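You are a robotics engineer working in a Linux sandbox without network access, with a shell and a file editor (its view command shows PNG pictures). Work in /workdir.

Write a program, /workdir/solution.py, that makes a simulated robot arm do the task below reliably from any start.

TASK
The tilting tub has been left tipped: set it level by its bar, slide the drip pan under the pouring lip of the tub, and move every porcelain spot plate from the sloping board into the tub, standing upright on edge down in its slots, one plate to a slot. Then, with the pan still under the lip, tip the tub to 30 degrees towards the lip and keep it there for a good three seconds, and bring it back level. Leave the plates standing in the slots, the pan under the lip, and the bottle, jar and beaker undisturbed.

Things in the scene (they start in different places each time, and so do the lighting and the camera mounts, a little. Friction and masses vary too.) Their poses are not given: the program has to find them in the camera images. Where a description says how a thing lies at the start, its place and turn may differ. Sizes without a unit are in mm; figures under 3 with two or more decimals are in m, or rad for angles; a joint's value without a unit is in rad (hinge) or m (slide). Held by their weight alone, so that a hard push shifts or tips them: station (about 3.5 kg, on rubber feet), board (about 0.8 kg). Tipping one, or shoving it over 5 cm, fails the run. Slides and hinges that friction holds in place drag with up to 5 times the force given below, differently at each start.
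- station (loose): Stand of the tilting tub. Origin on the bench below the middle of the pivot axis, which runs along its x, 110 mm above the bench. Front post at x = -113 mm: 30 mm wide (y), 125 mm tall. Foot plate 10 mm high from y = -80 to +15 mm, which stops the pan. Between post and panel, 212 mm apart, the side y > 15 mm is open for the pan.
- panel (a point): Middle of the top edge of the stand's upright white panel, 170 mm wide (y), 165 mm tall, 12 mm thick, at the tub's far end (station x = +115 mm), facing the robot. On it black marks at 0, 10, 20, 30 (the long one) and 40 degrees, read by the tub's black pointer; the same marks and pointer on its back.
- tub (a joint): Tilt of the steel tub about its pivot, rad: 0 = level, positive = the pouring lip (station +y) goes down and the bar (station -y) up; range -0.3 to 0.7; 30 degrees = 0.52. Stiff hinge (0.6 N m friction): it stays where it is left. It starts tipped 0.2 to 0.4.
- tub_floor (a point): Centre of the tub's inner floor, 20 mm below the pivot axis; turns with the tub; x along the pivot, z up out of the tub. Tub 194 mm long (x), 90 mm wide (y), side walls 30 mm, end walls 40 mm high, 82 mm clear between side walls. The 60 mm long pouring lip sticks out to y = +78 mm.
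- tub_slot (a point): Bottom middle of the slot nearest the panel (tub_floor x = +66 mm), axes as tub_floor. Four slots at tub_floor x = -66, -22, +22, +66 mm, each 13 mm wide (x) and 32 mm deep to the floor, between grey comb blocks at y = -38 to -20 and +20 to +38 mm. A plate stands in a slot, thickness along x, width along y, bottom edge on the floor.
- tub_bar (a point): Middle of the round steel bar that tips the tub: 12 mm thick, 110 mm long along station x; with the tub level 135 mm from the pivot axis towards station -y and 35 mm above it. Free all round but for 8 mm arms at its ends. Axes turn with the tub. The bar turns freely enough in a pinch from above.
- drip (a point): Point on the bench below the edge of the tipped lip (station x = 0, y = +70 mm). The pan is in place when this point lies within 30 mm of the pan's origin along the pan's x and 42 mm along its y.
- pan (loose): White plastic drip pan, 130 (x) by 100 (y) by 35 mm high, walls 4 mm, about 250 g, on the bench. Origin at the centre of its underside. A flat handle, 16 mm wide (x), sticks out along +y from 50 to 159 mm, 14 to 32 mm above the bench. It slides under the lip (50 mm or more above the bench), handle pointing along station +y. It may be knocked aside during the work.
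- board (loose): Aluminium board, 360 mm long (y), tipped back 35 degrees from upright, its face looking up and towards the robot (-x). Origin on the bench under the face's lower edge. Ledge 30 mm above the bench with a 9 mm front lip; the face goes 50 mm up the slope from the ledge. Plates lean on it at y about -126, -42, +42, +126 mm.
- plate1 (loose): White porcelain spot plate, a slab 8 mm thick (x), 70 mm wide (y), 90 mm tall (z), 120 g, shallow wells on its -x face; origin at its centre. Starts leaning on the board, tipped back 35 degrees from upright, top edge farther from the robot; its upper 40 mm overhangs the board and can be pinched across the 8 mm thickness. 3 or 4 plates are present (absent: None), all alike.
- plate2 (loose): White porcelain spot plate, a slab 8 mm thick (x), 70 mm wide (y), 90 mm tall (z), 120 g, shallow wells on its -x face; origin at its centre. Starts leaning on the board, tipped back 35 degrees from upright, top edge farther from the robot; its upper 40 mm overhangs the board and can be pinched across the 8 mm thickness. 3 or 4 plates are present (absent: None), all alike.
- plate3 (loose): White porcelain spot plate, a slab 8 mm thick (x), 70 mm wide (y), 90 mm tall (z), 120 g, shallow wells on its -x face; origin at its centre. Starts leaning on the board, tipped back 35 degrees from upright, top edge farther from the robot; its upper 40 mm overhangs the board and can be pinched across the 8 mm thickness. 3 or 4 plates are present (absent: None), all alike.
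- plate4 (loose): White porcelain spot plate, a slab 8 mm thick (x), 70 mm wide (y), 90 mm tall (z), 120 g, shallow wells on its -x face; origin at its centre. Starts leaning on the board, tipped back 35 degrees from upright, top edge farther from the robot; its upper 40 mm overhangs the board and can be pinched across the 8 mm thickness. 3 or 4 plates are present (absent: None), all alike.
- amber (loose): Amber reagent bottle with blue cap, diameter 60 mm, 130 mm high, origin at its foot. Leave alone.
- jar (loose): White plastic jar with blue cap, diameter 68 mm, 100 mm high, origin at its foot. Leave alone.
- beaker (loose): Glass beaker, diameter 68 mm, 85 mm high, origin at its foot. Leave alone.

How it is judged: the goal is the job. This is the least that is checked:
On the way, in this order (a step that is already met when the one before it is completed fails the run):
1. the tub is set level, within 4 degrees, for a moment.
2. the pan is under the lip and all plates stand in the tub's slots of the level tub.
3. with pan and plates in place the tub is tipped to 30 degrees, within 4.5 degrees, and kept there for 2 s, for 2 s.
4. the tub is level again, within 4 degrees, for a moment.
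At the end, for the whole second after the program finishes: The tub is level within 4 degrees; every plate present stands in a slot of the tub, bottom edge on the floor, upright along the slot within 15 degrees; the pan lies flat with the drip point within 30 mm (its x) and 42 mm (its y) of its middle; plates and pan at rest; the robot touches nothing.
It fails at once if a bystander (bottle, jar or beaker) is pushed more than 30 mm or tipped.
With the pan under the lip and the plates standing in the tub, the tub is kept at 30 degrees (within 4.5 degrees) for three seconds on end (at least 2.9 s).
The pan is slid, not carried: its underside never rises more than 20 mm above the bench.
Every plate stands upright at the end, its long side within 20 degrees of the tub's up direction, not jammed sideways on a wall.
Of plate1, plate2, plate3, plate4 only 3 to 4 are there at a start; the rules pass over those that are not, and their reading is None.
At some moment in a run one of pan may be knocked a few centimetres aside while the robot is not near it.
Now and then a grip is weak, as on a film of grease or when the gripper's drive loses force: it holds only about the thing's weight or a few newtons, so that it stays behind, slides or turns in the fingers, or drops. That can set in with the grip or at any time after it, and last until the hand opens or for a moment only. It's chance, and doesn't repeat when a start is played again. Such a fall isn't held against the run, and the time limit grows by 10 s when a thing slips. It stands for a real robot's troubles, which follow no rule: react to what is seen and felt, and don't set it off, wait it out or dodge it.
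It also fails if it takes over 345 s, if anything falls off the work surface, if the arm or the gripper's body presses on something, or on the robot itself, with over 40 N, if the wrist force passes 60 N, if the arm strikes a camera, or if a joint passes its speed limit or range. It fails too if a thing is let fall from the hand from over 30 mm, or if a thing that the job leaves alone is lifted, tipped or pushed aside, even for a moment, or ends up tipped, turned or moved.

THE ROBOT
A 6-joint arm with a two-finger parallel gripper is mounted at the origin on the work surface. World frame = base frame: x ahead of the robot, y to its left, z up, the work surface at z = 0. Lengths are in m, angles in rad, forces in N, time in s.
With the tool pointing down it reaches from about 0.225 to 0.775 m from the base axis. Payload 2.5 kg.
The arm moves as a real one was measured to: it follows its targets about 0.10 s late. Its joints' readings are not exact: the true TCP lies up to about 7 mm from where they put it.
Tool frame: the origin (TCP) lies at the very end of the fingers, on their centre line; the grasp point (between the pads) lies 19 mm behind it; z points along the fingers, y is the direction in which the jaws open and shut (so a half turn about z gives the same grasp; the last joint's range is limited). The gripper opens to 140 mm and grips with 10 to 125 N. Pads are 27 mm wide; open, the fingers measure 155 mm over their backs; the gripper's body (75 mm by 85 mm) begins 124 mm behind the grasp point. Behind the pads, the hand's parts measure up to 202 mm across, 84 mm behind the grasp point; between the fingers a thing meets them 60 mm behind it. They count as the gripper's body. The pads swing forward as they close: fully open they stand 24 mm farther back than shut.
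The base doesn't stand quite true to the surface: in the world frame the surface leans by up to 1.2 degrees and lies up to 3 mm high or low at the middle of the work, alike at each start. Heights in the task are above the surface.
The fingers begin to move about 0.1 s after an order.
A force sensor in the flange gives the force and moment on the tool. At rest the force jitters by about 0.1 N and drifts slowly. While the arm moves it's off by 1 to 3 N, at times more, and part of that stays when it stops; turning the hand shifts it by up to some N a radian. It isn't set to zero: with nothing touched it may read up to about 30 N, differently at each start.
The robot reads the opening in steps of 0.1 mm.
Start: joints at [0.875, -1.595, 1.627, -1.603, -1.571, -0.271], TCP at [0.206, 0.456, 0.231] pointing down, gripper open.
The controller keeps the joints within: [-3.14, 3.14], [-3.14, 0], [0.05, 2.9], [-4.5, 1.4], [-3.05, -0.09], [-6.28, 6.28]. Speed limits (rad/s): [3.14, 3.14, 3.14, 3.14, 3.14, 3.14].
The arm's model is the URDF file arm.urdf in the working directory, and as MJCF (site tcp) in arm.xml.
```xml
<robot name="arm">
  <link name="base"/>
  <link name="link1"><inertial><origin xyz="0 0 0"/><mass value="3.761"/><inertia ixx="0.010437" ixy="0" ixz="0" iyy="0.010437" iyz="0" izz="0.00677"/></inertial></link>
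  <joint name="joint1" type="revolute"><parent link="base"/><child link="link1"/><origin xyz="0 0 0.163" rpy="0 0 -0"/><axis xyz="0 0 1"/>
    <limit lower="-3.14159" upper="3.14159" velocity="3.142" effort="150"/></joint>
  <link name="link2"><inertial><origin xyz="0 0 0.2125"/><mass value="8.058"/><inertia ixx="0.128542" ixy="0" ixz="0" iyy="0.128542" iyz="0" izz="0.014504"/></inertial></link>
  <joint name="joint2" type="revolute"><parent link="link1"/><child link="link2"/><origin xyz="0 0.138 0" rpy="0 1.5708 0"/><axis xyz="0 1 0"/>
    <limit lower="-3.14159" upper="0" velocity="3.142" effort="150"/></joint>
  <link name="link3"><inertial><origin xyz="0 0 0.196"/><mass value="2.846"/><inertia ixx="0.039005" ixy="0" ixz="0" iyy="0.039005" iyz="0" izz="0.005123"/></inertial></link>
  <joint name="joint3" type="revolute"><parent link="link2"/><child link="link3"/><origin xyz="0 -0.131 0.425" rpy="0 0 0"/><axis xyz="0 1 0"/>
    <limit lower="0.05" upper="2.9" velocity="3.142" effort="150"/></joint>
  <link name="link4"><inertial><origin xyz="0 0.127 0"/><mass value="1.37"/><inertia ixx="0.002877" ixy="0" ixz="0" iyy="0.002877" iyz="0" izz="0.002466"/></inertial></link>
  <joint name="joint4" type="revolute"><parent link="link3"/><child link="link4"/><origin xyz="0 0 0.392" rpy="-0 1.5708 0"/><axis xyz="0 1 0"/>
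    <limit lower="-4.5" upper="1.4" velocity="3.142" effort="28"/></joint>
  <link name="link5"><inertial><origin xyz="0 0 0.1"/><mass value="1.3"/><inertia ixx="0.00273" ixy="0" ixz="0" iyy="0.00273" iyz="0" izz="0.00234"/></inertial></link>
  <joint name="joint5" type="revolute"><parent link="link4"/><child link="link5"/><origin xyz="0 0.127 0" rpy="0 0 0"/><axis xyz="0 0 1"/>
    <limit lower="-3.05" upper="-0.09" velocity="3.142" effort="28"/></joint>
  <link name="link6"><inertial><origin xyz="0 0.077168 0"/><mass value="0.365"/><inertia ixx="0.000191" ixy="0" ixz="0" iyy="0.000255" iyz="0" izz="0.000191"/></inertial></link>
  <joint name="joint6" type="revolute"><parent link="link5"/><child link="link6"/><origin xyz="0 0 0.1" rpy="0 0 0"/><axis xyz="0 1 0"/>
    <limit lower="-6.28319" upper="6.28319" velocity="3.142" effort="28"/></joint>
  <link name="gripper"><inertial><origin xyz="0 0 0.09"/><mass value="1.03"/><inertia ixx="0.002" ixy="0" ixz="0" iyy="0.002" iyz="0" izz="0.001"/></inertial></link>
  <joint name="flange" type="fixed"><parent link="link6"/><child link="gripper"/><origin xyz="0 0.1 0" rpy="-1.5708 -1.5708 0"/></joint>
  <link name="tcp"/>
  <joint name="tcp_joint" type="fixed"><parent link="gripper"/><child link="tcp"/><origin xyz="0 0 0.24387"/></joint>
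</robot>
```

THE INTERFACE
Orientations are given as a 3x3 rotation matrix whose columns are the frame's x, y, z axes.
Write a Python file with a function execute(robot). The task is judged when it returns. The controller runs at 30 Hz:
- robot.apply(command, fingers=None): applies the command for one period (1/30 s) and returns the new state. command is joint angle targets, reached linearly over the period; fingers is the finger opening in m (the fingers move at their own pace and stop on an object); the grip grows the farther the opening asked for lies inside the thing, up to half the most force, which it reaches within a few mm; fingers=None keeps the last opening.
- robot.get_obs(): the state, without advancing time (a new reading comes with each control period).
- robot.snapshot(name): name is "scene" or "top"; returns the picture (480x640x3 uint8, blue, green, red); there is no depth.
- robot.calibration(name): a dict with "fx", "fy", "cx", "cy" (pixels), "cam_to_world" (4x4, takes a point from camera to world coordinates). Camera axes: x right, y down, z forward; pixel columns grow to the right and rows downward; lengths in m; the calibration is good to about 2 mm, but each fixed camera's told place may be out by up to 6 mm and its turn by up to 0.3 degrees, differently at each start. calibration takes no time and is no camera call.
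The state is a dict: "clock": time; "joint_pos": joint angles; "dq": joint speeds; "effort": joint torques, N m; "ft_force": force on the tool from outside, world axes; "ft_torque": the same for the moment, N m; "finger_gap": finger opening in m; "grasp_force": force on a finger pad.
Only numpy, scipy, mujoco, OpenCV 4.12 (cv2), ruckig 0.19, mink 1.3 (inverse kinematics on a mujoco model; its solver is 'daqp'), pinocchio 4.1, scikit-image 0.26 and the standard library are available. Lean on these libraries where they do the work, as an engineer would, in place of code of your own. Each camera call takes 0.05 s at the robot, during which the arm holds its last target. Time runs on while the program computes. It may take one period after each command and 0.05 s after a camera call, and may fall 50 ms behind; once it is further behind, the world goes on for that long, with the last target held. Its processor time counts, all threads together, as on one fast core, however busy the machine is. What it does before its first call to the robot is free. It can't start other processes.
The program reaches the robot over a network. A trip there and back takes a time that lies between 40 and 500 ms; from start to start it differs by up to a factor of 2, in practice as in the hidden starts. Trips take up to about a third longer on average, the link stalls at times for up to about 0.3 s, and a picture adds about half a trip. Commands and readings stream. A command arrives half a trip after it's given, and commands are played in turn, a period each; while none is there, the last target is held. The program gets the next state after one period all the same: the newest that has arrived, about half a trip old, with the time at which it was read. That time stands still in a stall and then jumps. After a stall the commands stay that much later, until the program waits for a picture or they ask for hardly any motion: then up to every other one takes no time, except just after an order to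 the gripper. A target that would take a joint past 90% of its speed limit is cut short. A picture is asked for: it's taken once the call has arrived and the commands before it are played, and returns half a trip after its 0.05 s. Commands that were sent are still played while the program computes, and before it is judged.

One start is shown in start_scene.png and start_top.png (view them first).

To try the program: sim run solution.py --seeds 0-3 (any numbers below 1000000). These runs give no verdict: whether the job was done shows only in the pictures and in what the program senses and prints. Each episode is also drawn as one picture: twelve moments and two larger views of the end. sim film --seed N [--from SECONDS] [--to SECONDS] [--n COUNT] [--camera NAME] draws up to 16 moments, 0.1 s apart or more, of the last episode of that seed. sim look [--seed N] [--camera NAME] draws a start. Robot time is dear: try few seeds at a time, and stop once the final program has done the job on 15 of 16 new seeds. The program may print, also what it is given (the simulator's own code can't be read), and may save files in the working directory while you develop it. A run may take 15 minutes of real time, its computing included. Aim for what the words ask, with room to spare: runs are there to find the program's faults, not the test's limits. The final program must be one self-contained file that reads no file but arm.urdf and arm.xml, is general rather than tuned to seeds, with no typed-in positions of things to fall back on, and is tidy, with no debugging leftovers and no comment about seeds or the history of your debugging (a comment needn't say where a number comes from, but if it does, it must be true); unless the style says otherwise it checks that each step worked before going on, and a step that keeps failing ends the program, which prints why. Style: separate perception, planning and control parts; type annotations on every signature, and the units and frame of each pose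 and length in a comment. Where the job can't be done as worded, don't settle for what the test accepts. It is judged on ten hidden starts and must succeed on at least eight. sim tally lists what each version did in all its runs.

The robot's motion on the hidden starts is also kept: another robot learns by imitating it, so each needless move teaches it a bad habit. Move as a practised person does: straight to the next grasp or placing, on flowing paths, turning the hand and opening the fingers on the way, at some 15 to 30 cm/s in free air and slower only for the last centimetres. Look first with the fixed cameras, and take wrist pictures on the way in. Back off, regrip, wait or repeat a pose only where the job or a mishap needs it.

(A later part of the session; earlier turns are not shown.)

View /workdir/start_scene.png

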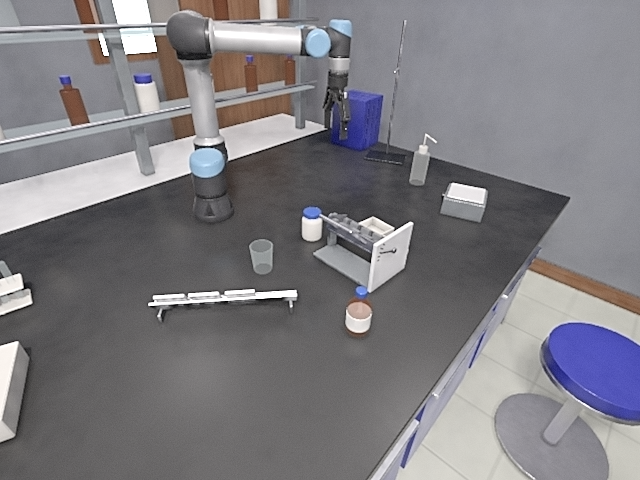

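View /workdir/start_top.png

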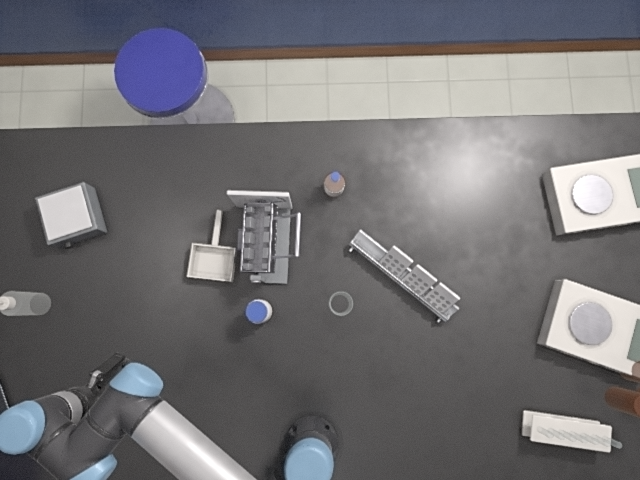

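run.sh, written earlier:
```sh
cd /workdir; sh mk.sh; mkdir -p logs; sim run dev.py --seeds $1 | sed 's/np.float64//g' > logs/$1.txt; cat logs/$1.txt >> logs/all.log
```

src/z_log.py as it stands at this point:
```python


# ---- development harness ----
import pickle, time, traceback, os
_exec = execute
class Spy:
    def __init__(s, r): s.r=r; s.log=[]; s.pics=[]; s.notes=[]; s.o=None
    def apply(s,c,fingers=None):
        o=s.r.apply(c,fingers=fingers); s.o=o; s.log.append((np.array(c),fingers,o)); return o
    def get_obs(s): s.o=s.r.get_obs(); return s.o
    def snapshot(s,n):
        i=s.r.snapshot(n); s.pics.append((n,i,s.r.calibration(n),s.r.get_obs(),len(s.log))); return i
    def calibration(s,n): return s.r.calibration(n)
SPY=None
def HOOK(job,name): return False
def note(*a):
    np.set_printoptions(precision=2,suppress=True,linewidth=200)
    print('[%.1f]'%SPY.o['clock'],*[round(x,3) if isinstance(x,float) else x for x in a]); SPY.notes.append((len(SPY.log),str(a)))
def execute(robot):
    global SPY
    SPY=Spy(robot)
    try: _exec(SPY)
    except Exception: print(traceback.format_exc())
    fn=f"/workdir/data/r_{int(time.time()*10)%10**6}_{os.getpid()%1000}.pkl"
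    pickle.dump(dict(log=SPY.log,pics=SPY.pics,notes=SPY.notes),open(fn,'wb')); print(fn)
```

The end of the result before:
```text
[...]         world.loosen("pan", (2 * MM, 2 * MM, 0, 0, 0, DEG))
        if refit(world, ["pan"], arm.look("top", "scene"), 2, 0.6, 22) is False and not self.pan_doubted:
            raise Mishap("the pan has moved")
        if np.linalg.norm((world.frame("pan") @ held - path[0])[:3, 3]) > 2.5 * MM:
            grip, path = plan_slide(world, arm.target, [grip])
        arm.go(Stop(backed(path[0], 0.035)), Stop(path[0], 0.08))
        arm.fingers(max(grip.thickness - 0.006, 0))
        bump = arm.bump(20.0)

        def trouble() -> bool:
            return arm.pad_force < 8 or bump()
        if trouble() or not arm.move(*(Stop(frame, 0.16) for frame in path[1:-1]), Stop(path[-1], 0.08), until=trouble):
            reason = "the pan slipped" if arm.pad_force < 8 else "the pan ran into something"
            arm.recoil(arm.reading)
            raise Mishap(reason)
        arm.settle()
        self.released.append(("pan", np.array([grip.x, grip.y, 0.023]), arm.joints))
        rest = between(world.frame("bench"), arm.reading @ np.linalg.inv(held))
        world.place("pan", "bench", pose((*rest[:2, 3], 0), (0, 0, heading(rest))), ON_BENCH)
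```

```bash
cd /workdir && md5sum solution.py && sim run solution.py --seeds 100-107 | tee logs/f100.txt | sed 's/(forces.*limit)//'
```

```text
5dc9f10fe85fe1f90b21745c1e97454b  solution.py
seed 100: ran (76.68 s, 2.56 s of it while the program computed)
  peaks : {'wrist_N': 37.05, 'joint_speed': 0.49}
  printed:
    Done.
seed 101: ran (73.68 s, 2.65 s of it while the program computed)
  peaks : {'wrist_N': 17.52, 'joint_speed': 0.57}
  printed:
    Done.
seed 102: ran (69.29 s, 3.17 s of it while the program computed)
  peaks : {'wrist_N': 26.58, 'joint_speed': 0.55}
  printed:
    Trying to leave all in order: the pan isn't under the lip.
    Done.
seed 103: ran (64.31 s, 2.97 s of it while the program computed)
  peaks : {'wrist_N': 17.88, 'joint_speed': 0.58}
  printed:
    Done.
seed 104: ran (74.0 s, 2.92 s of it while the program computed)
  peaks : {'wrist_N': 26.74, 'joint_speed': 0.57}
  printed:
    Done.
seed 105: stopped at 13.13 s: the force at the wrist passed 60 N (13.13 s, 1.82 s of it while the program computed)
  peaks : {'wrist_N': 62.3, 'joint_speed': 0.25}
seed 106: ran (81.5 s, 2.05 s of it while the program computed)
  peaks : {'wrist_N': 29.07, 'joint_speed': 0.56}
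  printed:
    Trying to slide the pan: the pan slipped.
    Done.
seed 107: stopped at 35.22 s: the force at the wrist passed 60 N (35.22 s, 1.65 s of it while the program computed)
  peaks : {'wrist_N': 60.62, 'joint_speed': 0.49}
seed 100 drawn, picture: /workdir/pics/film_78_100.png
seed 101 drawn, picture: /workdir/pics/film_78_101.png
seed 102 drawn, picture: /workdir/pics/film_78_102.png
seed 103 drawn, picture: /workdir/pics/film_78_103.png
seed 104 drawn, picture: /workdir/pics/film_78_104.png
seed 105 drawn, picture: /workdir/pics/film_78_105.png
seed 106 drawn, picture: /workdir/pics/film_78_106.png
seed 107 drawn, picture: /workdir/pics/film_78_107.png
8 run
```

```bash
cd /workdir && sim film --seed 105 --from 10.2 --to 13.13 --n 9 --camera top;  sim film --seed 107 --from 32 --to 35.22 --n 9 --camera top; sim film --seed 105 --from 10.2 --to 13.13 --n 9 --camera scene; sim film --seed 107 --from 32 --to 35.22 --n 9 --camera scene
```

View /workdir/pics/film_78_105.png

View /workdir/pics/film_78_107.png

```text
picture: /workdir/pics/part_4_105.png
picture: /workdir/pics/part_5_107.png
picture: /workdir/pics/part_6_105.png
picture: /workdir/pics/part_7_107.png
```

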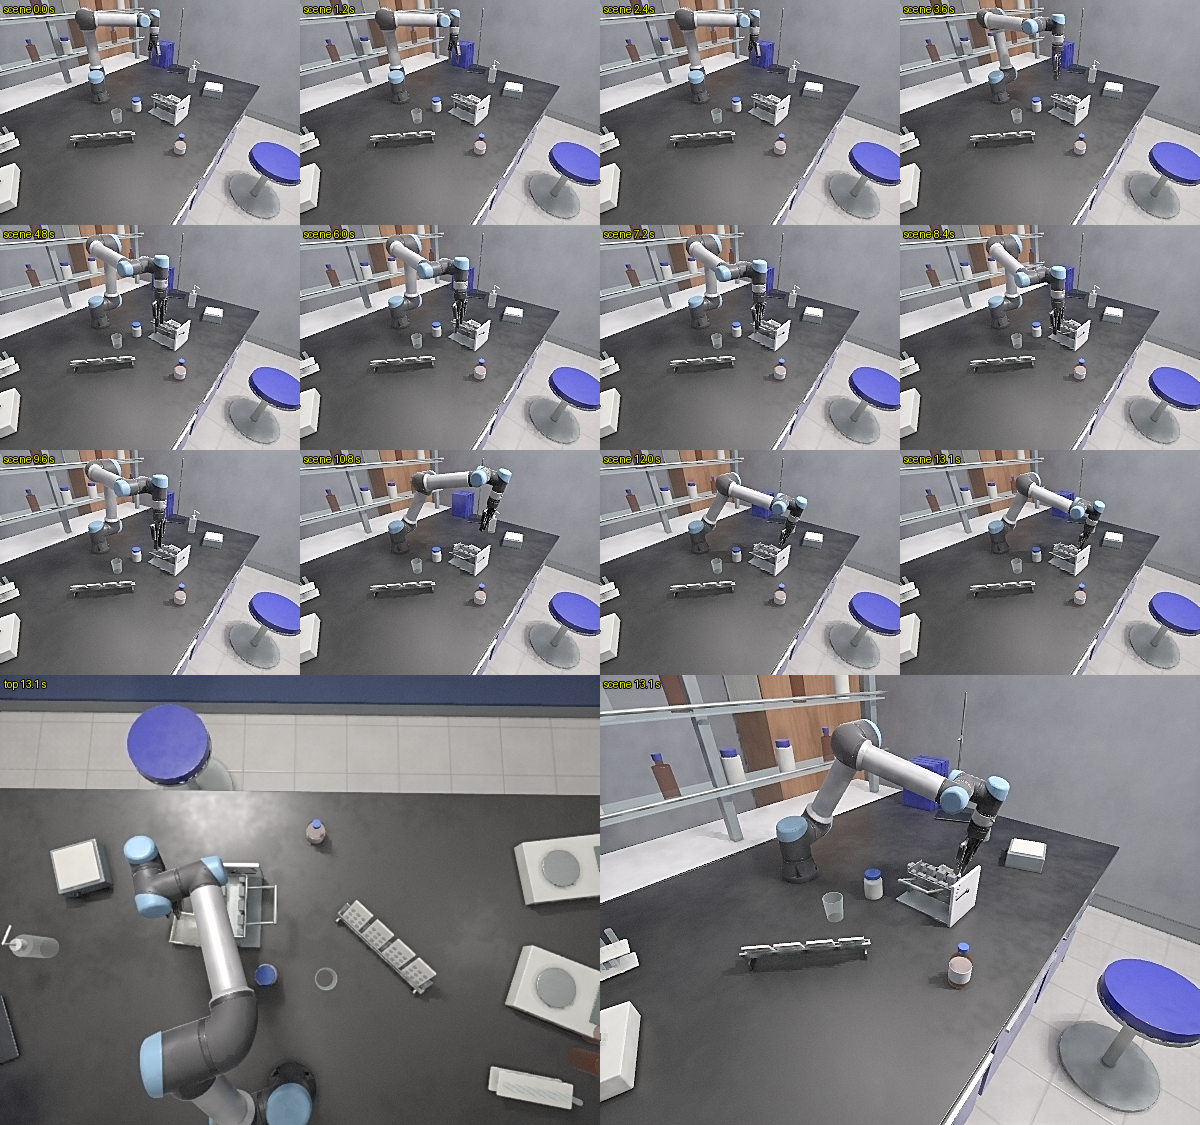

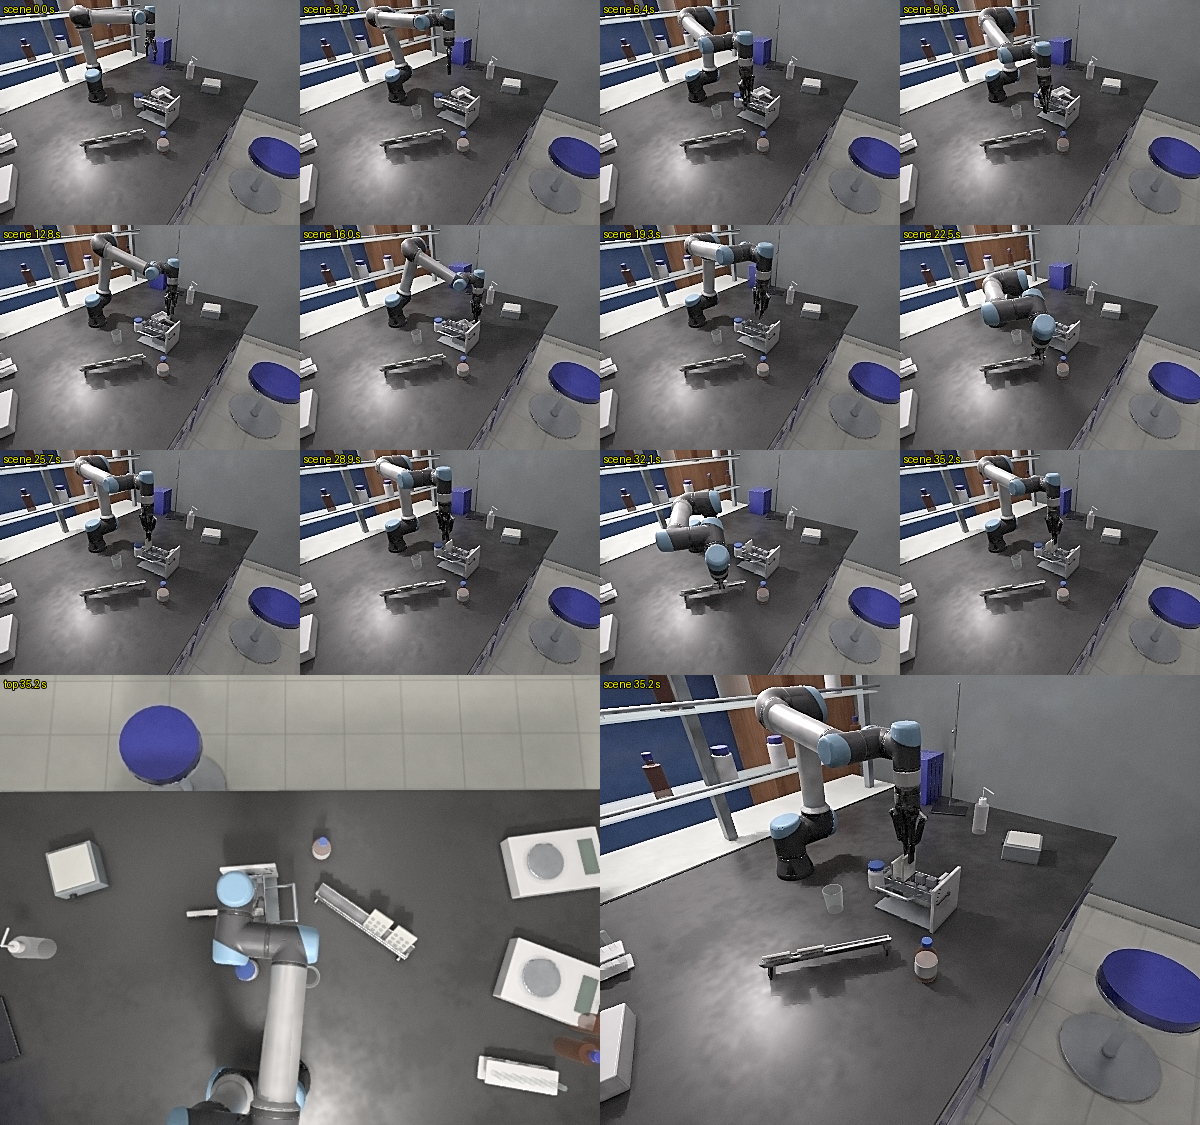

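View /workdir/pics/part_4_105.png

View /workdir/pics/part_7_107.png

```bash
cd /workdir && cat >> src/z_log.py <<'E'
E
python - <<'E'
p='/workdir/src/z_log.py'; s=open(p).read()
s=s.replace("o=s.r.apply(c,fingers=fingers); s.o=o; s.log.append((np.array(c),fingers,o)); return o","""o=s.r.apply(c,fingers=fingers); s.o=o; s.log.append((np.array(c),fingers,o))
        os.write(s.fd,pickle.dumps(('log',s.log[-1]))); return o""")
s=s.replace("s.notes=[]; s.o=None","s.notes=[]; s.o=None; s.fn=f'/workdir/data/live_{int(time.time()*10)%10**6}_{os.getpid()%1000}.bin'; s.fd=os.open(s.fn,os.O_WRONLY|os.O_CREAT)")
s=s.replace("len(s.log))); return i","len(s.log))); os.write(s.fd,pickle.dumps(('pics',s.pics[-1]))); return i")
s=s.replace("SPY.notes.append((len(SPY.log),str(a)))","SPY.notes.append((len(SPY.log),str(a))); os.write(SPY.fd,pickle.dumps(('notes',(len(SPY.log),'[%.1f] '%SPY.o['clock']+' '.join(map(str,a))))))")
s=s.replace("'wb')); print(fn)","'wb')); print(fn); os.remove(SPY.fn)")
open(p,'w').write(s)
open('/workdir/live.py','w').write('''import pickle,glob,os
for f in glob.glob('data/live_*.bin'):
    d=dict(log=[],pics=[],notes=[]); h=open(f,'rb')
    try:
        while 1: k,v=pickle.load(h); d[k].append(v)
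    except Exception: pass
    g=f.replace('live_','r_').replace('.bin','.pkl'); pickle.dump(d,open(g,'wb')); os.remove(f); print('/workdir/'+g)
    for n in d['notes']: print('   ',n[1][:160])
''')
E
sh run.sh 105,107; cut -c1-150 logs/105,107.txt; python live.py
```

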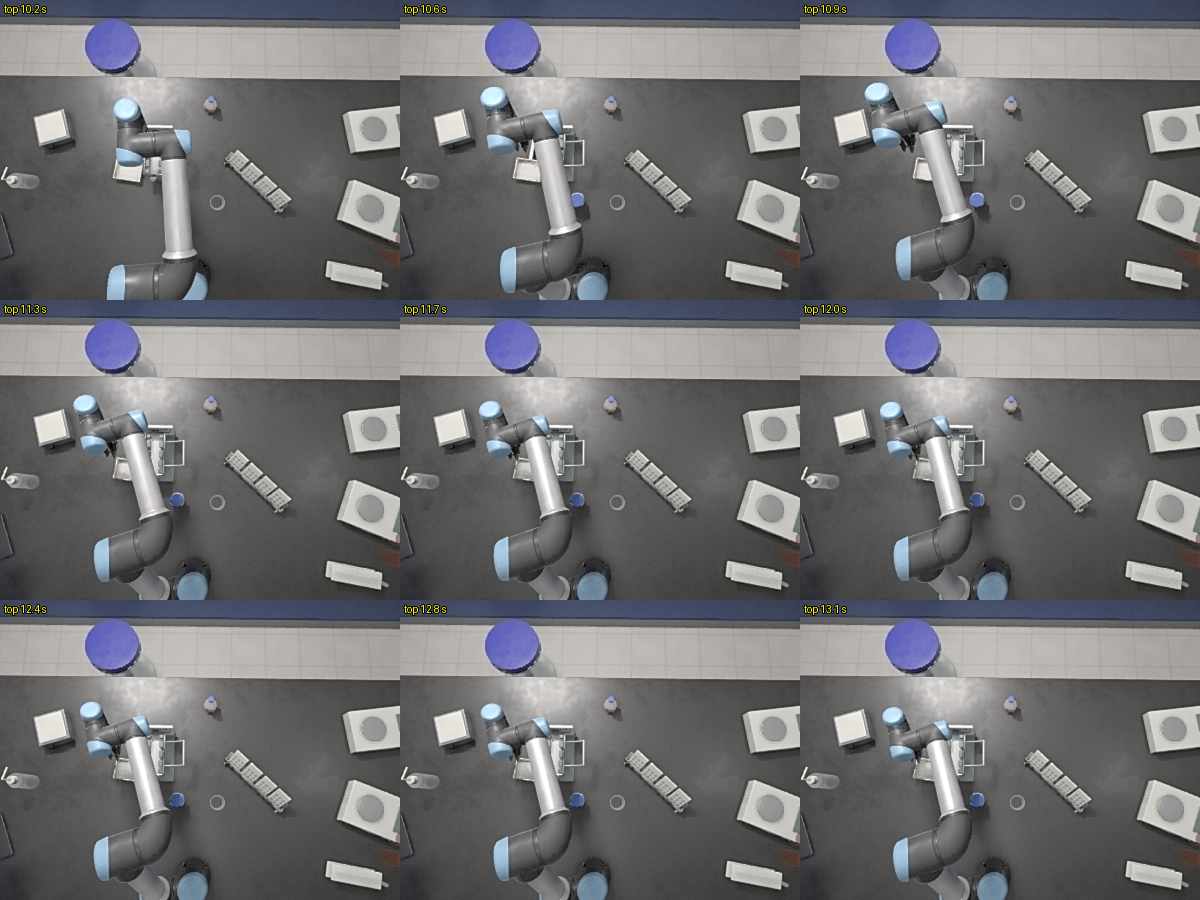

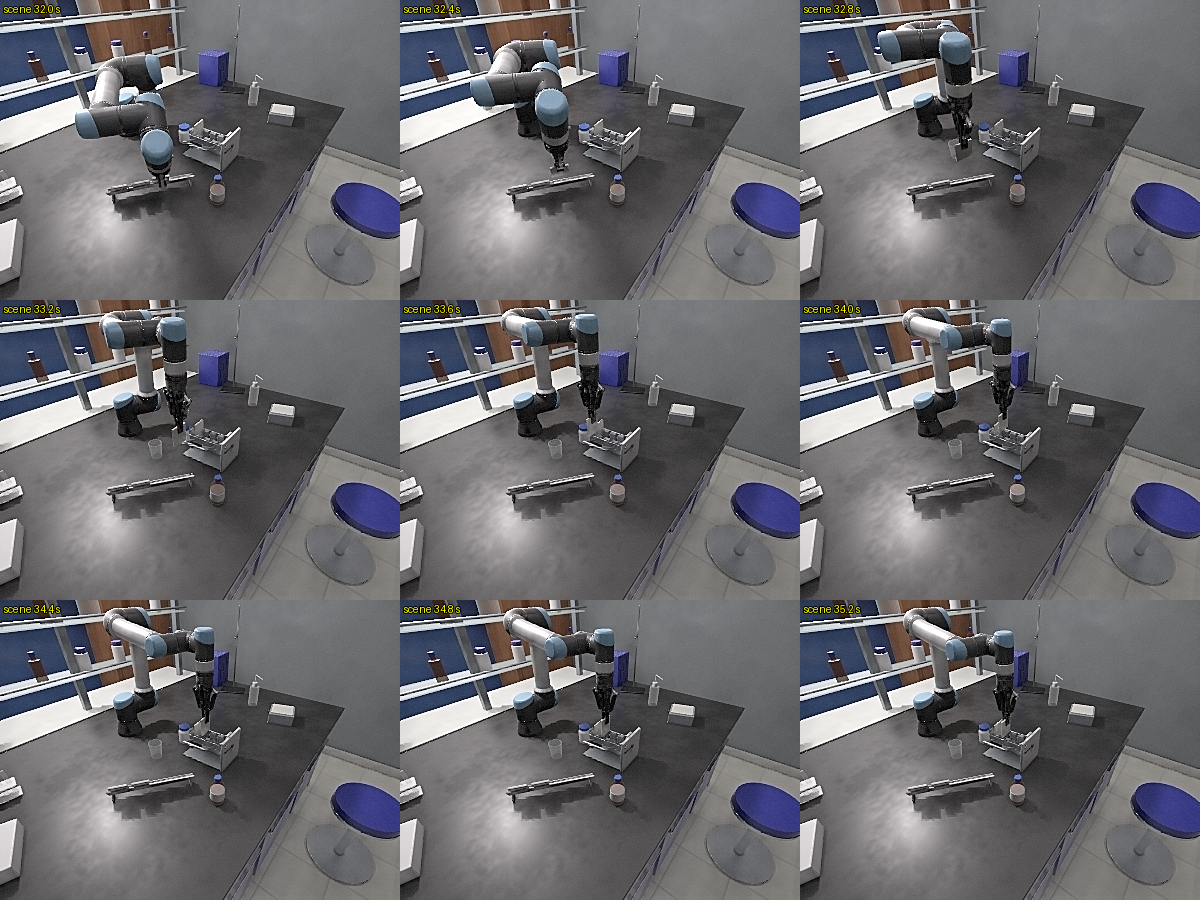

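```text
seed 105: stopped at 13.00 s: the force at the wrist passed 60 N (13.0 s, 1.62 s of it while the program computed)
  peaks (forces smoothed over 0.04 s; joint_speed as a share of its limit): {'wrist_N': 63.11, 'joint_speed': 0.26}
  printed:
    [0.5] ['plate3', 'plate2', 'plate1', 'plate0'] 16.788 ['station', 'tub', 'amber', 'jar', 'pan', 'board', 'plate0', 'plate1', 'plate2', 'plate3', '
    [6.3] bar aside 9.143 32.712
    [7.5] turned give -0.597 [-5.8  -3.71 10.21] 34.284
    [7.9]   refit ['station'] ['scene'] 0.975 73
    [7.9] station moved [-0.05  0.    0.09] tilt 1.233
    [8.3]   refit ['pan'] ['top'] 0.99 103
    [8.3] pan at [-66.2  139.11 -98.36]
    [8.3] slide plan 8.199 -0.063 0.024 13 [-66.2  139.11] -98.354
    [12.0]   refit ['pan'] ['top', 'scene'] 0.993 45
seed 107: ran (75.99 s, 2.13 s of it while the program computed)
  peaks (forces smoothed over 0.04 s; joint_speed as a share of its limit): {'wrist_N': 55.75, 'joint_speed': 0.55}
  printed:
    [0.3] ['plate3', 'plate2', 'plate1', 'plate0'] 17.704 ['station', 'tub', 'amber', 'jar', 'pan', 'board', 'plate0', 'plate1', 'plate2', 'plate3', '
    [7.8] bar aside -0.464 33.397
    [9.0] turned give -0.593 [-4.7  -1.83  9.71] 35.012
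    [9.4]   refit ['station'] ['scene'] 0.934 69
    [9.4] station moved [ 0.07 -0.2  -0.02] tilt -1.826
    [9.8]   refit ['pan'] ['top'] 0.991 110
    [9.8] pan at [-143.55  273.27 -105.3 ]
    [9.8] slide plan 9.997 0 0.11 1 [-143.55  273.27] -105.295
    [13.0]   refit ['pan'] ['top', 'scene'] 0.984 75
    [17.1] pick plan 1 [(0.53)]
    [21.5]   refit ['pan'] ['top'] 0.891 110
    [21.5] pan at [ 4.81 65.32  0.11]
    [21.5]   pinch pan [1.95 0.69 1.75]
    [21.5] plate grip 5.418 62.146
    [25.2] contact True 0.0 32.07 [1.04 1.95 1.6 ] 25.803
    [27.2] contact True 3.5 -0.165 [1.04 1.95 1.6 ] 16.259
    [27.8]   refit ['station'] ['top', 'scene'] 0.937 108
    [27.8] station moved [ 0.04 -0.26 -0.04] tilt -1.524
    [27.8]   refit ['plate2', 'plate1', 'plate0'] ['top', 'scene'] 0.979 140
    [27.8] pick plan 1 [(0.69)]
    [31.1]   refit ['pan'] ['top'] 0.845 110
    [31.1] pan at [ 4.71 65.76  0.17]
    [31.1]   refit ['plate3'] ['top'] 1.0 17
    [31.1]   slotted plate3 [-1.46  0.4  44.99]
    [31.1]   pinch plate3 [0. 0. 0.]
    [31.1] plate grip 5.547 62.803
    [35.0] contact True 0.0 32.424 [1.01 1.87 1.6 ] 14.701
    [37.2] contact True 3.5 0.481 [1.01 1.87 1.6 ] 16.448
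    [38.0]   refit ['station'] ['top', 'scene'] 0.948 89
    [38.0] station moved [-0.04 -0.12  0.04] tilt -1.793
    [38.0]   refit ['plate1', 'plate0'] ['top', 'scene'] 0.974 93
    [38.0] pick plan 1 [(0.75)]
    [41.5]   refit ['pan'] ['top'] 0.864 110
    [41.5] pan at [ 4.71 65.92  0.12]
    [41.5]   refit ['plate2'] ['top'] 0.944 18
    [41.5]   slotted plate2 [-1.42 -1.95 44.98]
    [41.5]   pinch plate2 [0. 0. 0.]
    [41.5] plate grip 5.547 62.692
    [41.7] carry stopped [ -72.47 -398.22   83.66] 12.275 0.0
    [42.1]   refit ['plate1'] ['top'] 1.0 16
    [42.1] MISHAP
    Trying to put a plate in the tub: the plate slipped.
    [42.1] pick plan 1 [(0.75)]
    [43.0]   refit ['pan'] ['top'] 0.865 111
    [43.0] pan at [ 4.61 66.02  0.1 ]
    [43.0] plate grip 5.547 62.623
    [46.9] contact True 0.0 33.379 [1.   1.93 1.9 ] 24.39
    [48.9] contact True 3.5 1.033 [1.   1.93 1.9 ] 16.289
    [49.5]   refit ['station'] ['top', 'scene'] 0.95 74
    [49.5] station moved [0.03 0.38 0.01] tilt -1.894
    [49.5]   refit ['plate0'] ['top', 'scene'] 0.937 47
    [49.5] pick plan 1 [(0.76)]
    [53.3]   refit ['pan'] ['top'] 0.882 110
    [53.3] pan at [ 4.44 65.76  0.04]
    [53.3]   refit ['plate1'] ['top'] 0.944 18
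    [53.3]   slotted plate1 [-1.22 -2.29 44.98]
    [53.3]   pinch plate1 [0. 0. 0.]
    [53.3] plate grip 5.547 62.117
    [57.4] contact True 0.0 33.679 [1.   2.   1.83] 16.461
    [59.8] contact True 3.5 1.396 [1.   2.   1.83] 15.867
    [60.6]   refit ['station'] ['top', 'scene'] 0.968 74
    [60.6] station moved [-0.02  0.49 -0.02] tilt -1.826
    [63.3]   refit ['pan'] ['top', 'scene'] 0.998 122
    [63.3] pan at [ 4.13 64.8  -0.01]
    [63.3]   refit ['plate3'] ['top', 'scene'] 1.0 12
    [63.3]   refit ['plate2'] ['top', 'scene'] 1.0 27
    [63.3]   refit ['plate1'] ['top', 'scene'] 1.0 32
    [63.3]   refit ['plate0'] ['top', 'scene'] 0.983 34
    [63.3]   slotted plate0 [-0.63 -2.35 45.35]
    [63.3]   pinch plate0 [0. 0. 0.]
    [64.7] bar aside -0.741 35.337
    [66.6] turned give 1.324 [  5.3    4.96 -18.14] 32.773
    [67.0]   refit ['station'] ['scene'] 0.867 65
    [67.0] station moved [ 0.   -0.17  0.03] tilt 30.994
    [70.4]   refit ['station'] ['top', 'scene'] 0.907 80
    [70.4] station moved [-0.07 -0.17  0.01] tilt 31.158
    [70.4]   refit ['pan'] ['top', 'scene'] 0.983 116
    [70.4] pan at [ 3.32 65.17 -0.42]
    [72.4] turned give 0.107 [-5.14 -0.68  9.46] 37.239
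    [72.7]   refit ['station'] ['scene'] 0.933 53
    [72.7] station moved [ 0.05 -0.25  0.01] tilt -0.599
    [74.3]   refit ['station'] ['top', 'scene'] 0.966 104
    [74.3] station moved [-0.01  0.31 -0.05] tilt 0.183
    [74.3]   refit ['pan'] ['top', 'scene'] 1.0 122
    [74.3] pan at [ 3.81 65.18 -0.14]
    [74.3]   refit ['plate3'] ['top', 'scene'] 1.0 16
    [74.3]   refit ['plate2'] ['top', 'scene'] 0.98 29
    [74.3]   refit ['plate1'] ['top', 'scene'] 1.0 32
    [74.3]   refit ['plate0'] ['top', 'scene'] 1.0 33
    Done.
    /workdir/data/r_226441_355.pkl
seed 105 drawn, picture: /workdir/pics/film_80_105.png
seed 107 drawn, picture: /workdir/pics/film_80_107.png
2 run
/workdir/data/r_225567_354.pkl
    [0.5] ['plate3', 'plate2', 'plate1', 'plate0'] 16.787866007762116 ['station', 'tub', 'amber', 'jar', 'pan', 'board', 'plate0', 'plate1', 'plate2', 'plate3', 'be
    [6.3] bar aside 9.142611034669068 32.71161168348044
    [7.5] turned give -0.5969330874778853 [-5.8  -3.71 10.21] 34.28389113396406
    [7.9]   refit ['station'] ['scene'] 0.9753424657534246 73
    [7.9] station moved [-0.05  0.    0.09] tilt 1.2334455104410922
    [8.3]   refit ['pan'] ['top'] 0.9902912621359223 103
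    [8.3] pan at [-66.2  139.11 -98.36]
    [8.3] slide plan 8.198824329871531 -0.063 0.024 13 [-66.2  139.11] -98.35398309501556
    [12.0]   refit ['pan'] ['top', 'scene'] 0.9933628318584071 45
```

```bash
cd /workdir && cat pl.py; python pl.py data/r_226441_355.pkl:24:28 data/r_226441_355.pkl:46:49.5 data/r_225567_354.pkl:11:13.2 data/r_226441_355.pkl:12.5:17.5
```

View /workdir/pics/p.png

```text
import sys,pickle,numpy as np,cv2
exec(open('src/a_head.py').read()+open('src/b_perc.py').read())
S=Scene()
def plot(fn,t0=None,t1=None,W=1500,H=150):
    d=pickle.load(open(fn,'rb')); L=d['log']
    t=np.array([o['clock'] for _,_,o in L]); m=(t>=(t0 or 0))&(t<=(t1 or 1e9))
    F=np.array([o['ft_force'] for _,_,o in L]); F-=F[m][0]
    P=np.array([S.tcp(o['joint_pos'])[:3,3] for _,_,o in L]); C=np.array([S.tcp(c)[:3,3] for c,_,o in L])
    rows=[('F',F),('gap mm',np.array([[o['finger_gap']*1e3,f*1e3] for _,f,o in L]).clip(0,50)),('grip',np.array([[o['grasp_force']] for _,_,o in L])),('pos mm',(P-P[m][-1])*1e3),('speed',np.linalg.norm(np.diff(C,axis=0,prepend=C[:1]),axis=1)[:,None]*30)]
    out=[]
    for n,Y in rows:
        h=H*2 if n=='F' else H
        im=np.full((h,W,3),255,np.uint8); Y=Y[m]; tt=t[m]; lo,hi=Y.min(),Y.max()+1e-6
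        X=lambda x:(50+(x-tt[0])/(tt[-1]-tt[0])*(W-60))
        for s in np.arange(np.ceil(tt[0]),tt[-1],1 if tt[-1]-tt[0]<35 else 5): cv2.line(im,(int(X(s)),0),(int(X(s)),h),(225,)*3); cv2.putText(im,'%d'%s,(int(X(s)),h-2),0,.35,(0,0,0))
        for v in np.linspace(lo,hi,5): y=int(h-12-(v-lo)/(hi-lo)*(h-24)); cv2.line(im,(50,y),(W,y),(235,)*3); cv2.putText(im,'%.2f'%v,(0,y),0,.35,(0,0,0))
        for k in range(Y.shape[1]): cv2.polylines(im,[np.c_[X(tt),h-12-(Y[:,k]-lo)/(hi-lo)*(h-24)].astype(np.int32)],False,[(0,0,255),(0,160,0),(255,0,0)][k],1,cv2.LINE_AA)
        cv2.putText(im,n,(60,12),0,.45,(0,0,0)); out.append(im)
    return np.vstack(out)
if __name__=='__main__':
    ims=[]
    for a in sys.argv[1:]:
        p=a.split(':'); ims.append(plot(p[0],*map(float,p[1:]),H=130 if len(sys.argv)>2 else 180))
    cv2.imwrite('pics/p.png',np.vstack(ims))
```

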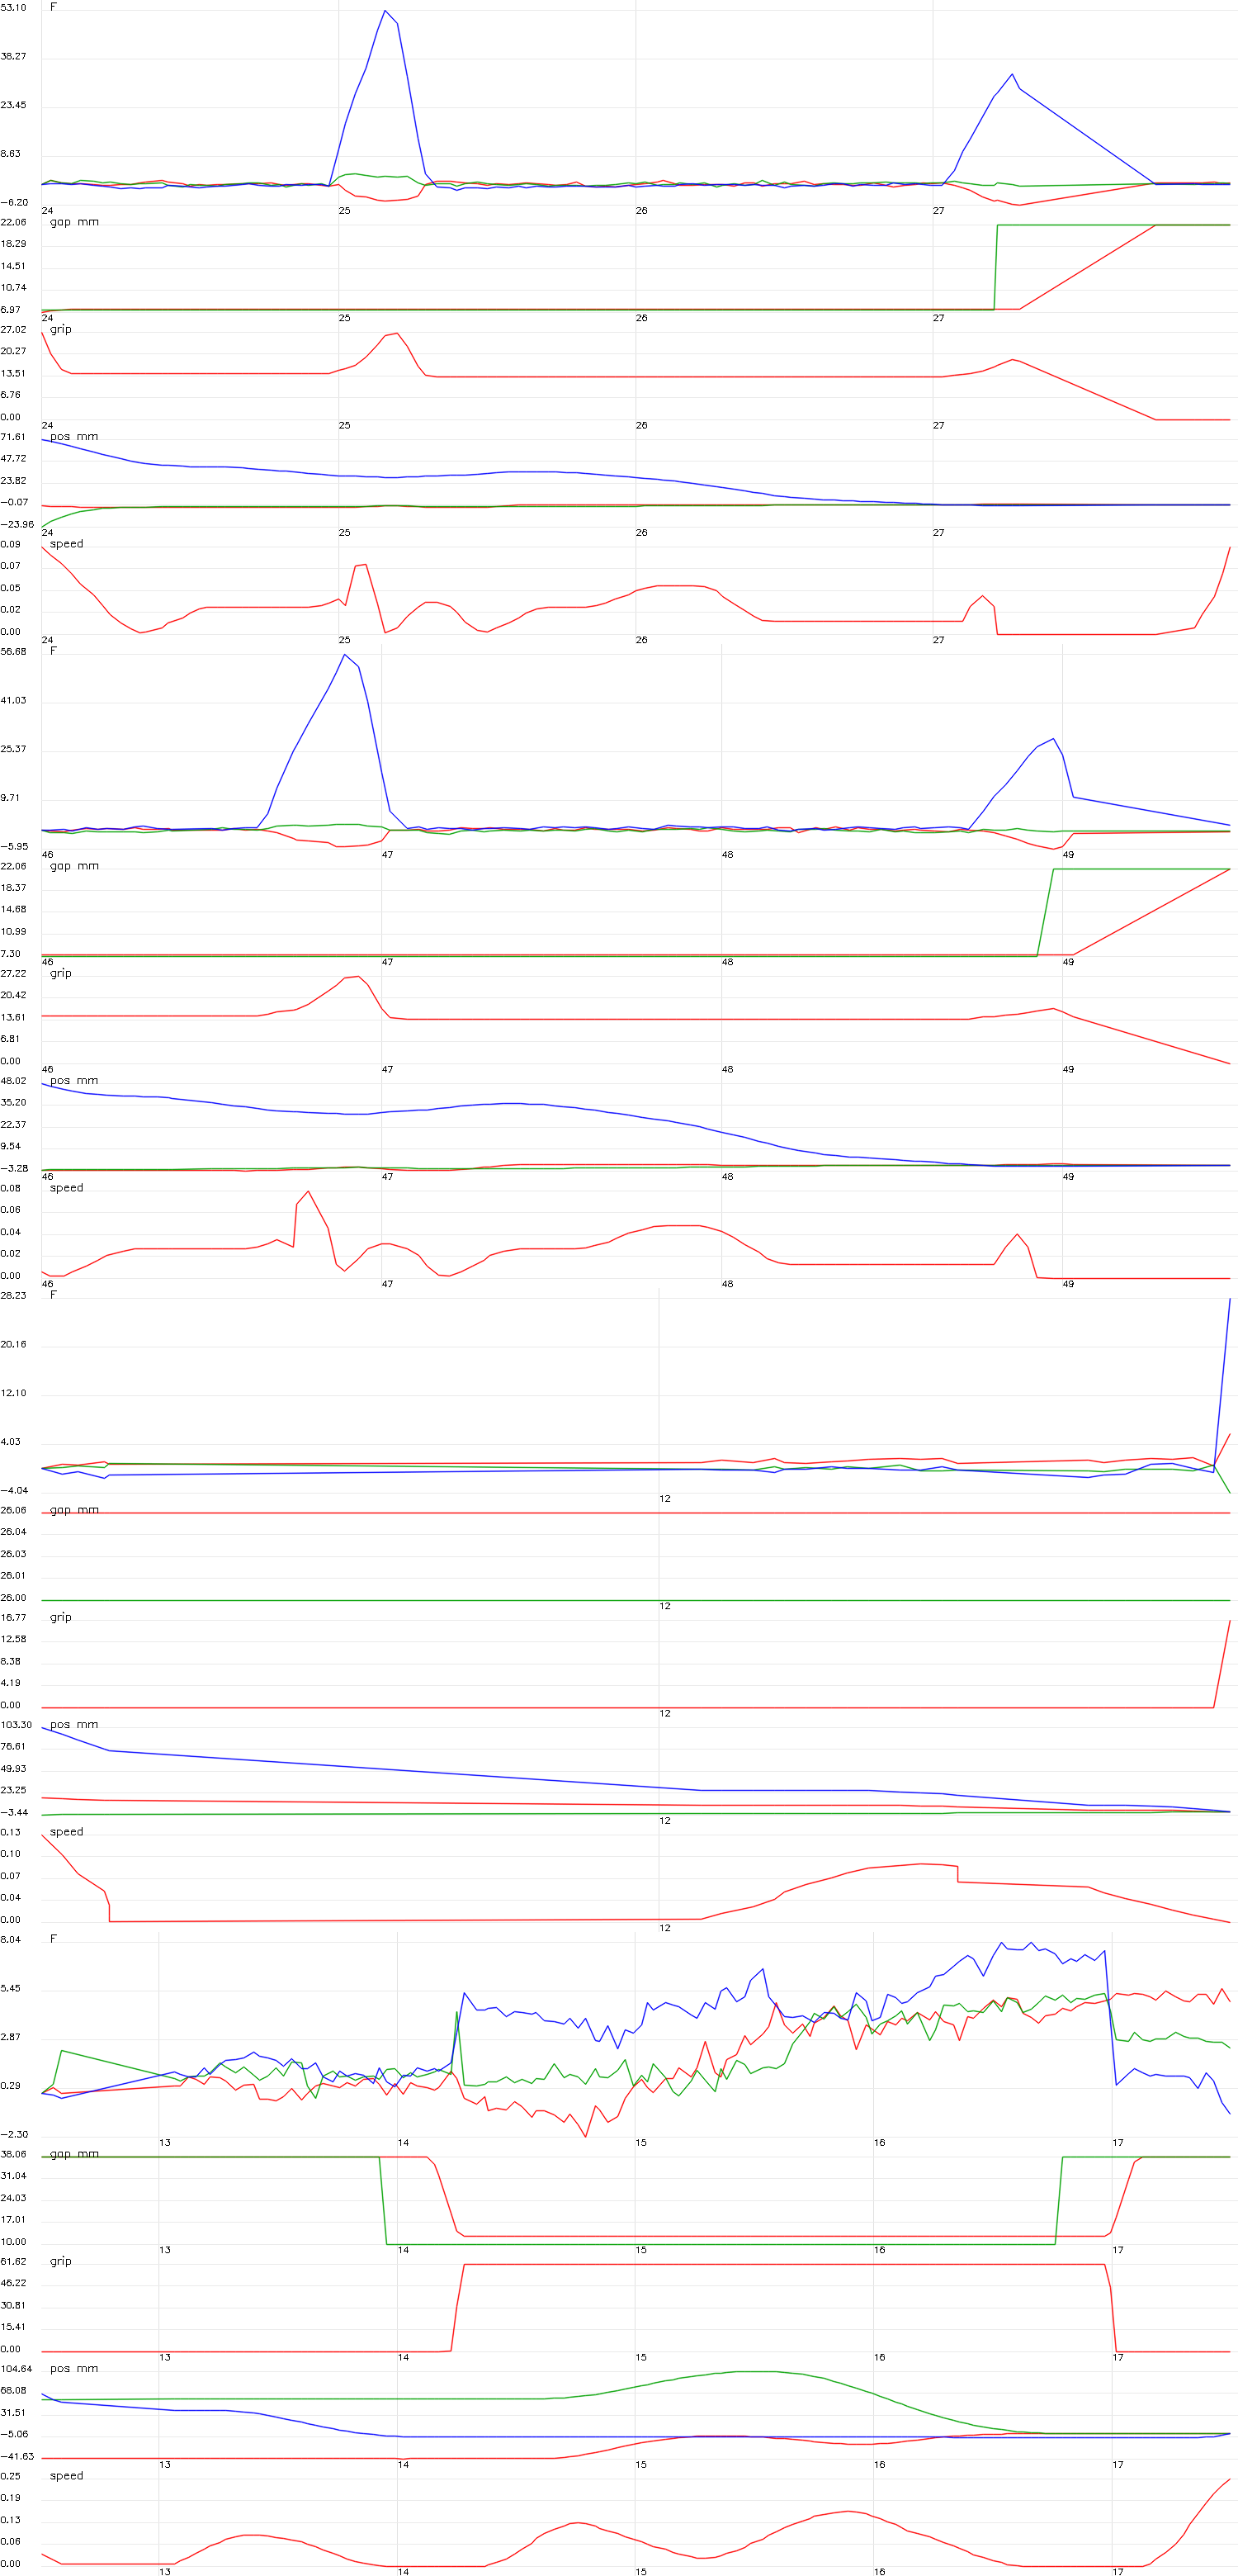

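```bash
cd /workdir && for f in logs/4-7.txt logs/20-27.txt logs/28-31.txt logs/drop3.txt logs/drop4.txt logs/105,107.txt; do awk '/^seed.*(ran|stopped)/{printf "\n%s",$2;b=0;p=0} /bar aside/&&!b{printf " bar %6.1f",$4;b=1} /pan at/{l=$0} /pinch pan/&&!p{sub(/.*pan at/,"",l); s=$0; sub(/.*pinch pan/,"",s); printf "  pan %s upd %s",l,s;p=1} /slotted/{s=$0;sub(/.*slotted plate. /,"",s); split(s,a,/[][ ]+/); printf " (%.1f,%.1f)",a[2],a[3]}' $f; done; echo; python - <<'E'
import pickle,numpy as np
L=pickle.load(open('data/r_226441_355.pkl','rb'))['log']
for c,f,o in L:
    if 23.3<o['clock']<24.2: print(round(f*1e3,2),round(o['finger_gap']*1e3,2),round(o['grasp_force'],1),end=' | ')
E
```

```text

4: bar    4.3  pan  [-5.24 77.92 -0.6 ] upd  [-1.85 -0.09 -1.56] (-0.2,-0.0) (0.6,-0.2) (-0.1,0.9)
5: bar    5.5  pan  [-0.26 73.67  0.13] upd  [-0.31 -0.04 -0.27] (1.0,-0.2) (-0.4,-0.7) (0.6,0.7)
6: bar    2.4  pan  [-3.44 79.38  0.09] upd  [-1.91 -0.36 -1.63] (1.5,-0.0) (0.1,-1.6) (0.6,-0.8)
7: bar    5.4  pan  [-55.41  87.04   7.45] upd  [0. 0. 0.] (-3.4,0.0) (1.1,-3.1) (1.2,0.2)
20: bar    1.0  pan  [-2.89 75.24  0.18] upd  [-1.49 -0.37 -1.31] (1.5,-0.2) (0.8,-1.9) (1.0,-0.5)
21: bar    9.6  pan  [ 3.65 69.85 -0.3 ] upd  [1.85 0.23 1.6 ] (-0.4,0.1) (0.1,-3.0) (0.4,1.5) (0.9,0.3)
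22: bar    6.7  pan  [-1.2  74.37 -0.06] upd  [-0.53 -0.14 -0.46] (-0.8,0.0) (0.1,-0.0) (0.2,0.9)
23: bar    5.6  pan  [-0.08 72.73 -0.33] upd  [0.28 0.03 0.23] (-0.8,0.0) (0.2,-0.9) (1.0,0.4) (1.2,0.6)
24: bar   10.6  pan  [-2.41 76.72  0.06] upd  [-1.22 -0.33 -1.04] (-1.0,-0.2) (0.5,1.1) (0.8,2.4) (0.8,1.1)
25: bar    4.0  pan  [-3.33 75.51 -0.13] upd  [-1.64 -0.38 -1.47] (0.5,-0.8) (0.6,1.6) (0.5,-0.9) (0.3,0.5)
26: bar    7.8  pan  [37.95 66.8  -1.77] upd  [0. 0. 0.] (-2.1,1.3) (-0.3,-1.3) (-0.3,-2.5) (0.2,0.6)
27: bar    5.6  pan  [ 2.21 70.22 -0.31] upd  [1.2  0.19 1.  ] (1.0,-0.5) (0.8,-2.3) (0.7,0.5)
28: bar   11.0  pan  [-1.11 74.26 -0.2 ] upd  [-0.35 -0.01 -0.28] (0.1,-0.0) (0.1,-1.3) (0.4,0.1)
29: bar    2.7  pan  [ 1.93 72.63  0.08] upd  [0.75 0.11 0.66] (1.1,-0.0) (0.3,-0.0) (0.9,-0.0) (0.5,0.0)
30: bar    4.3  pan  [-1.65 75.85  0.28] upd  [-1.04 -0.31 -0.9 ] (1.1,-0.7) (0.5,-1.0) (0.3,2.4) (0.8,2.1)
31: bar    4.9  pan  [ 1.07 72.12 -0.58] upd  [0.88 0.22 0.81] (0.4,-3.6) (0.5,-2.5) (0.6,-0.7) (0.2,0.9)
10: bar    6.4
11: bar    1.5
12: bar    7.0
13: bar    8.4
10: bar    6.4
14: bar    9.2
15: bar    6.6
16: bar    4.7
105: bar    9.1
107: bar   -0.5  pan  [ 4.81 65.32  0.11] upd  [1.95 0.69 1.75] (-1.5,0.4) (-1.4,-1.9) (-1.2,-2.3) (-0.6,-2.4)
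2.09 5.42 61.7 | 2.43 5.42 61.7 | 2.77 5.42 61.7 | 3.11 5.42 61.7 | 3.46 5.42 61.7 | 3.8 5.42 61.7 | 4.14 5.42 61.7 | 4.48 5.42 61.7 | 4.82 5.42 61.7 | 5.17 5.42 61.7 | 5.51 5.42 61.7 | 5.85 5.42 61.7 | 6.19 5.42 61.7 | 6.53 5.42 61.7 | 6.88 5.42 61.7 | 7.22 5.55 59.5 | 7.3 5.8 53.9 | 7.3 6.06 47.3 | 7.3 6.32 40.6 | 7.3 6.58 33.8 | 7.3 6.97 27.0 | 7.3 7.22 20.2 | 7.3 7.35 15.4 | 7.3 7.48 14.1 | 7.3 7.48 14.0 | 7.3 7.48 14.0 |
```

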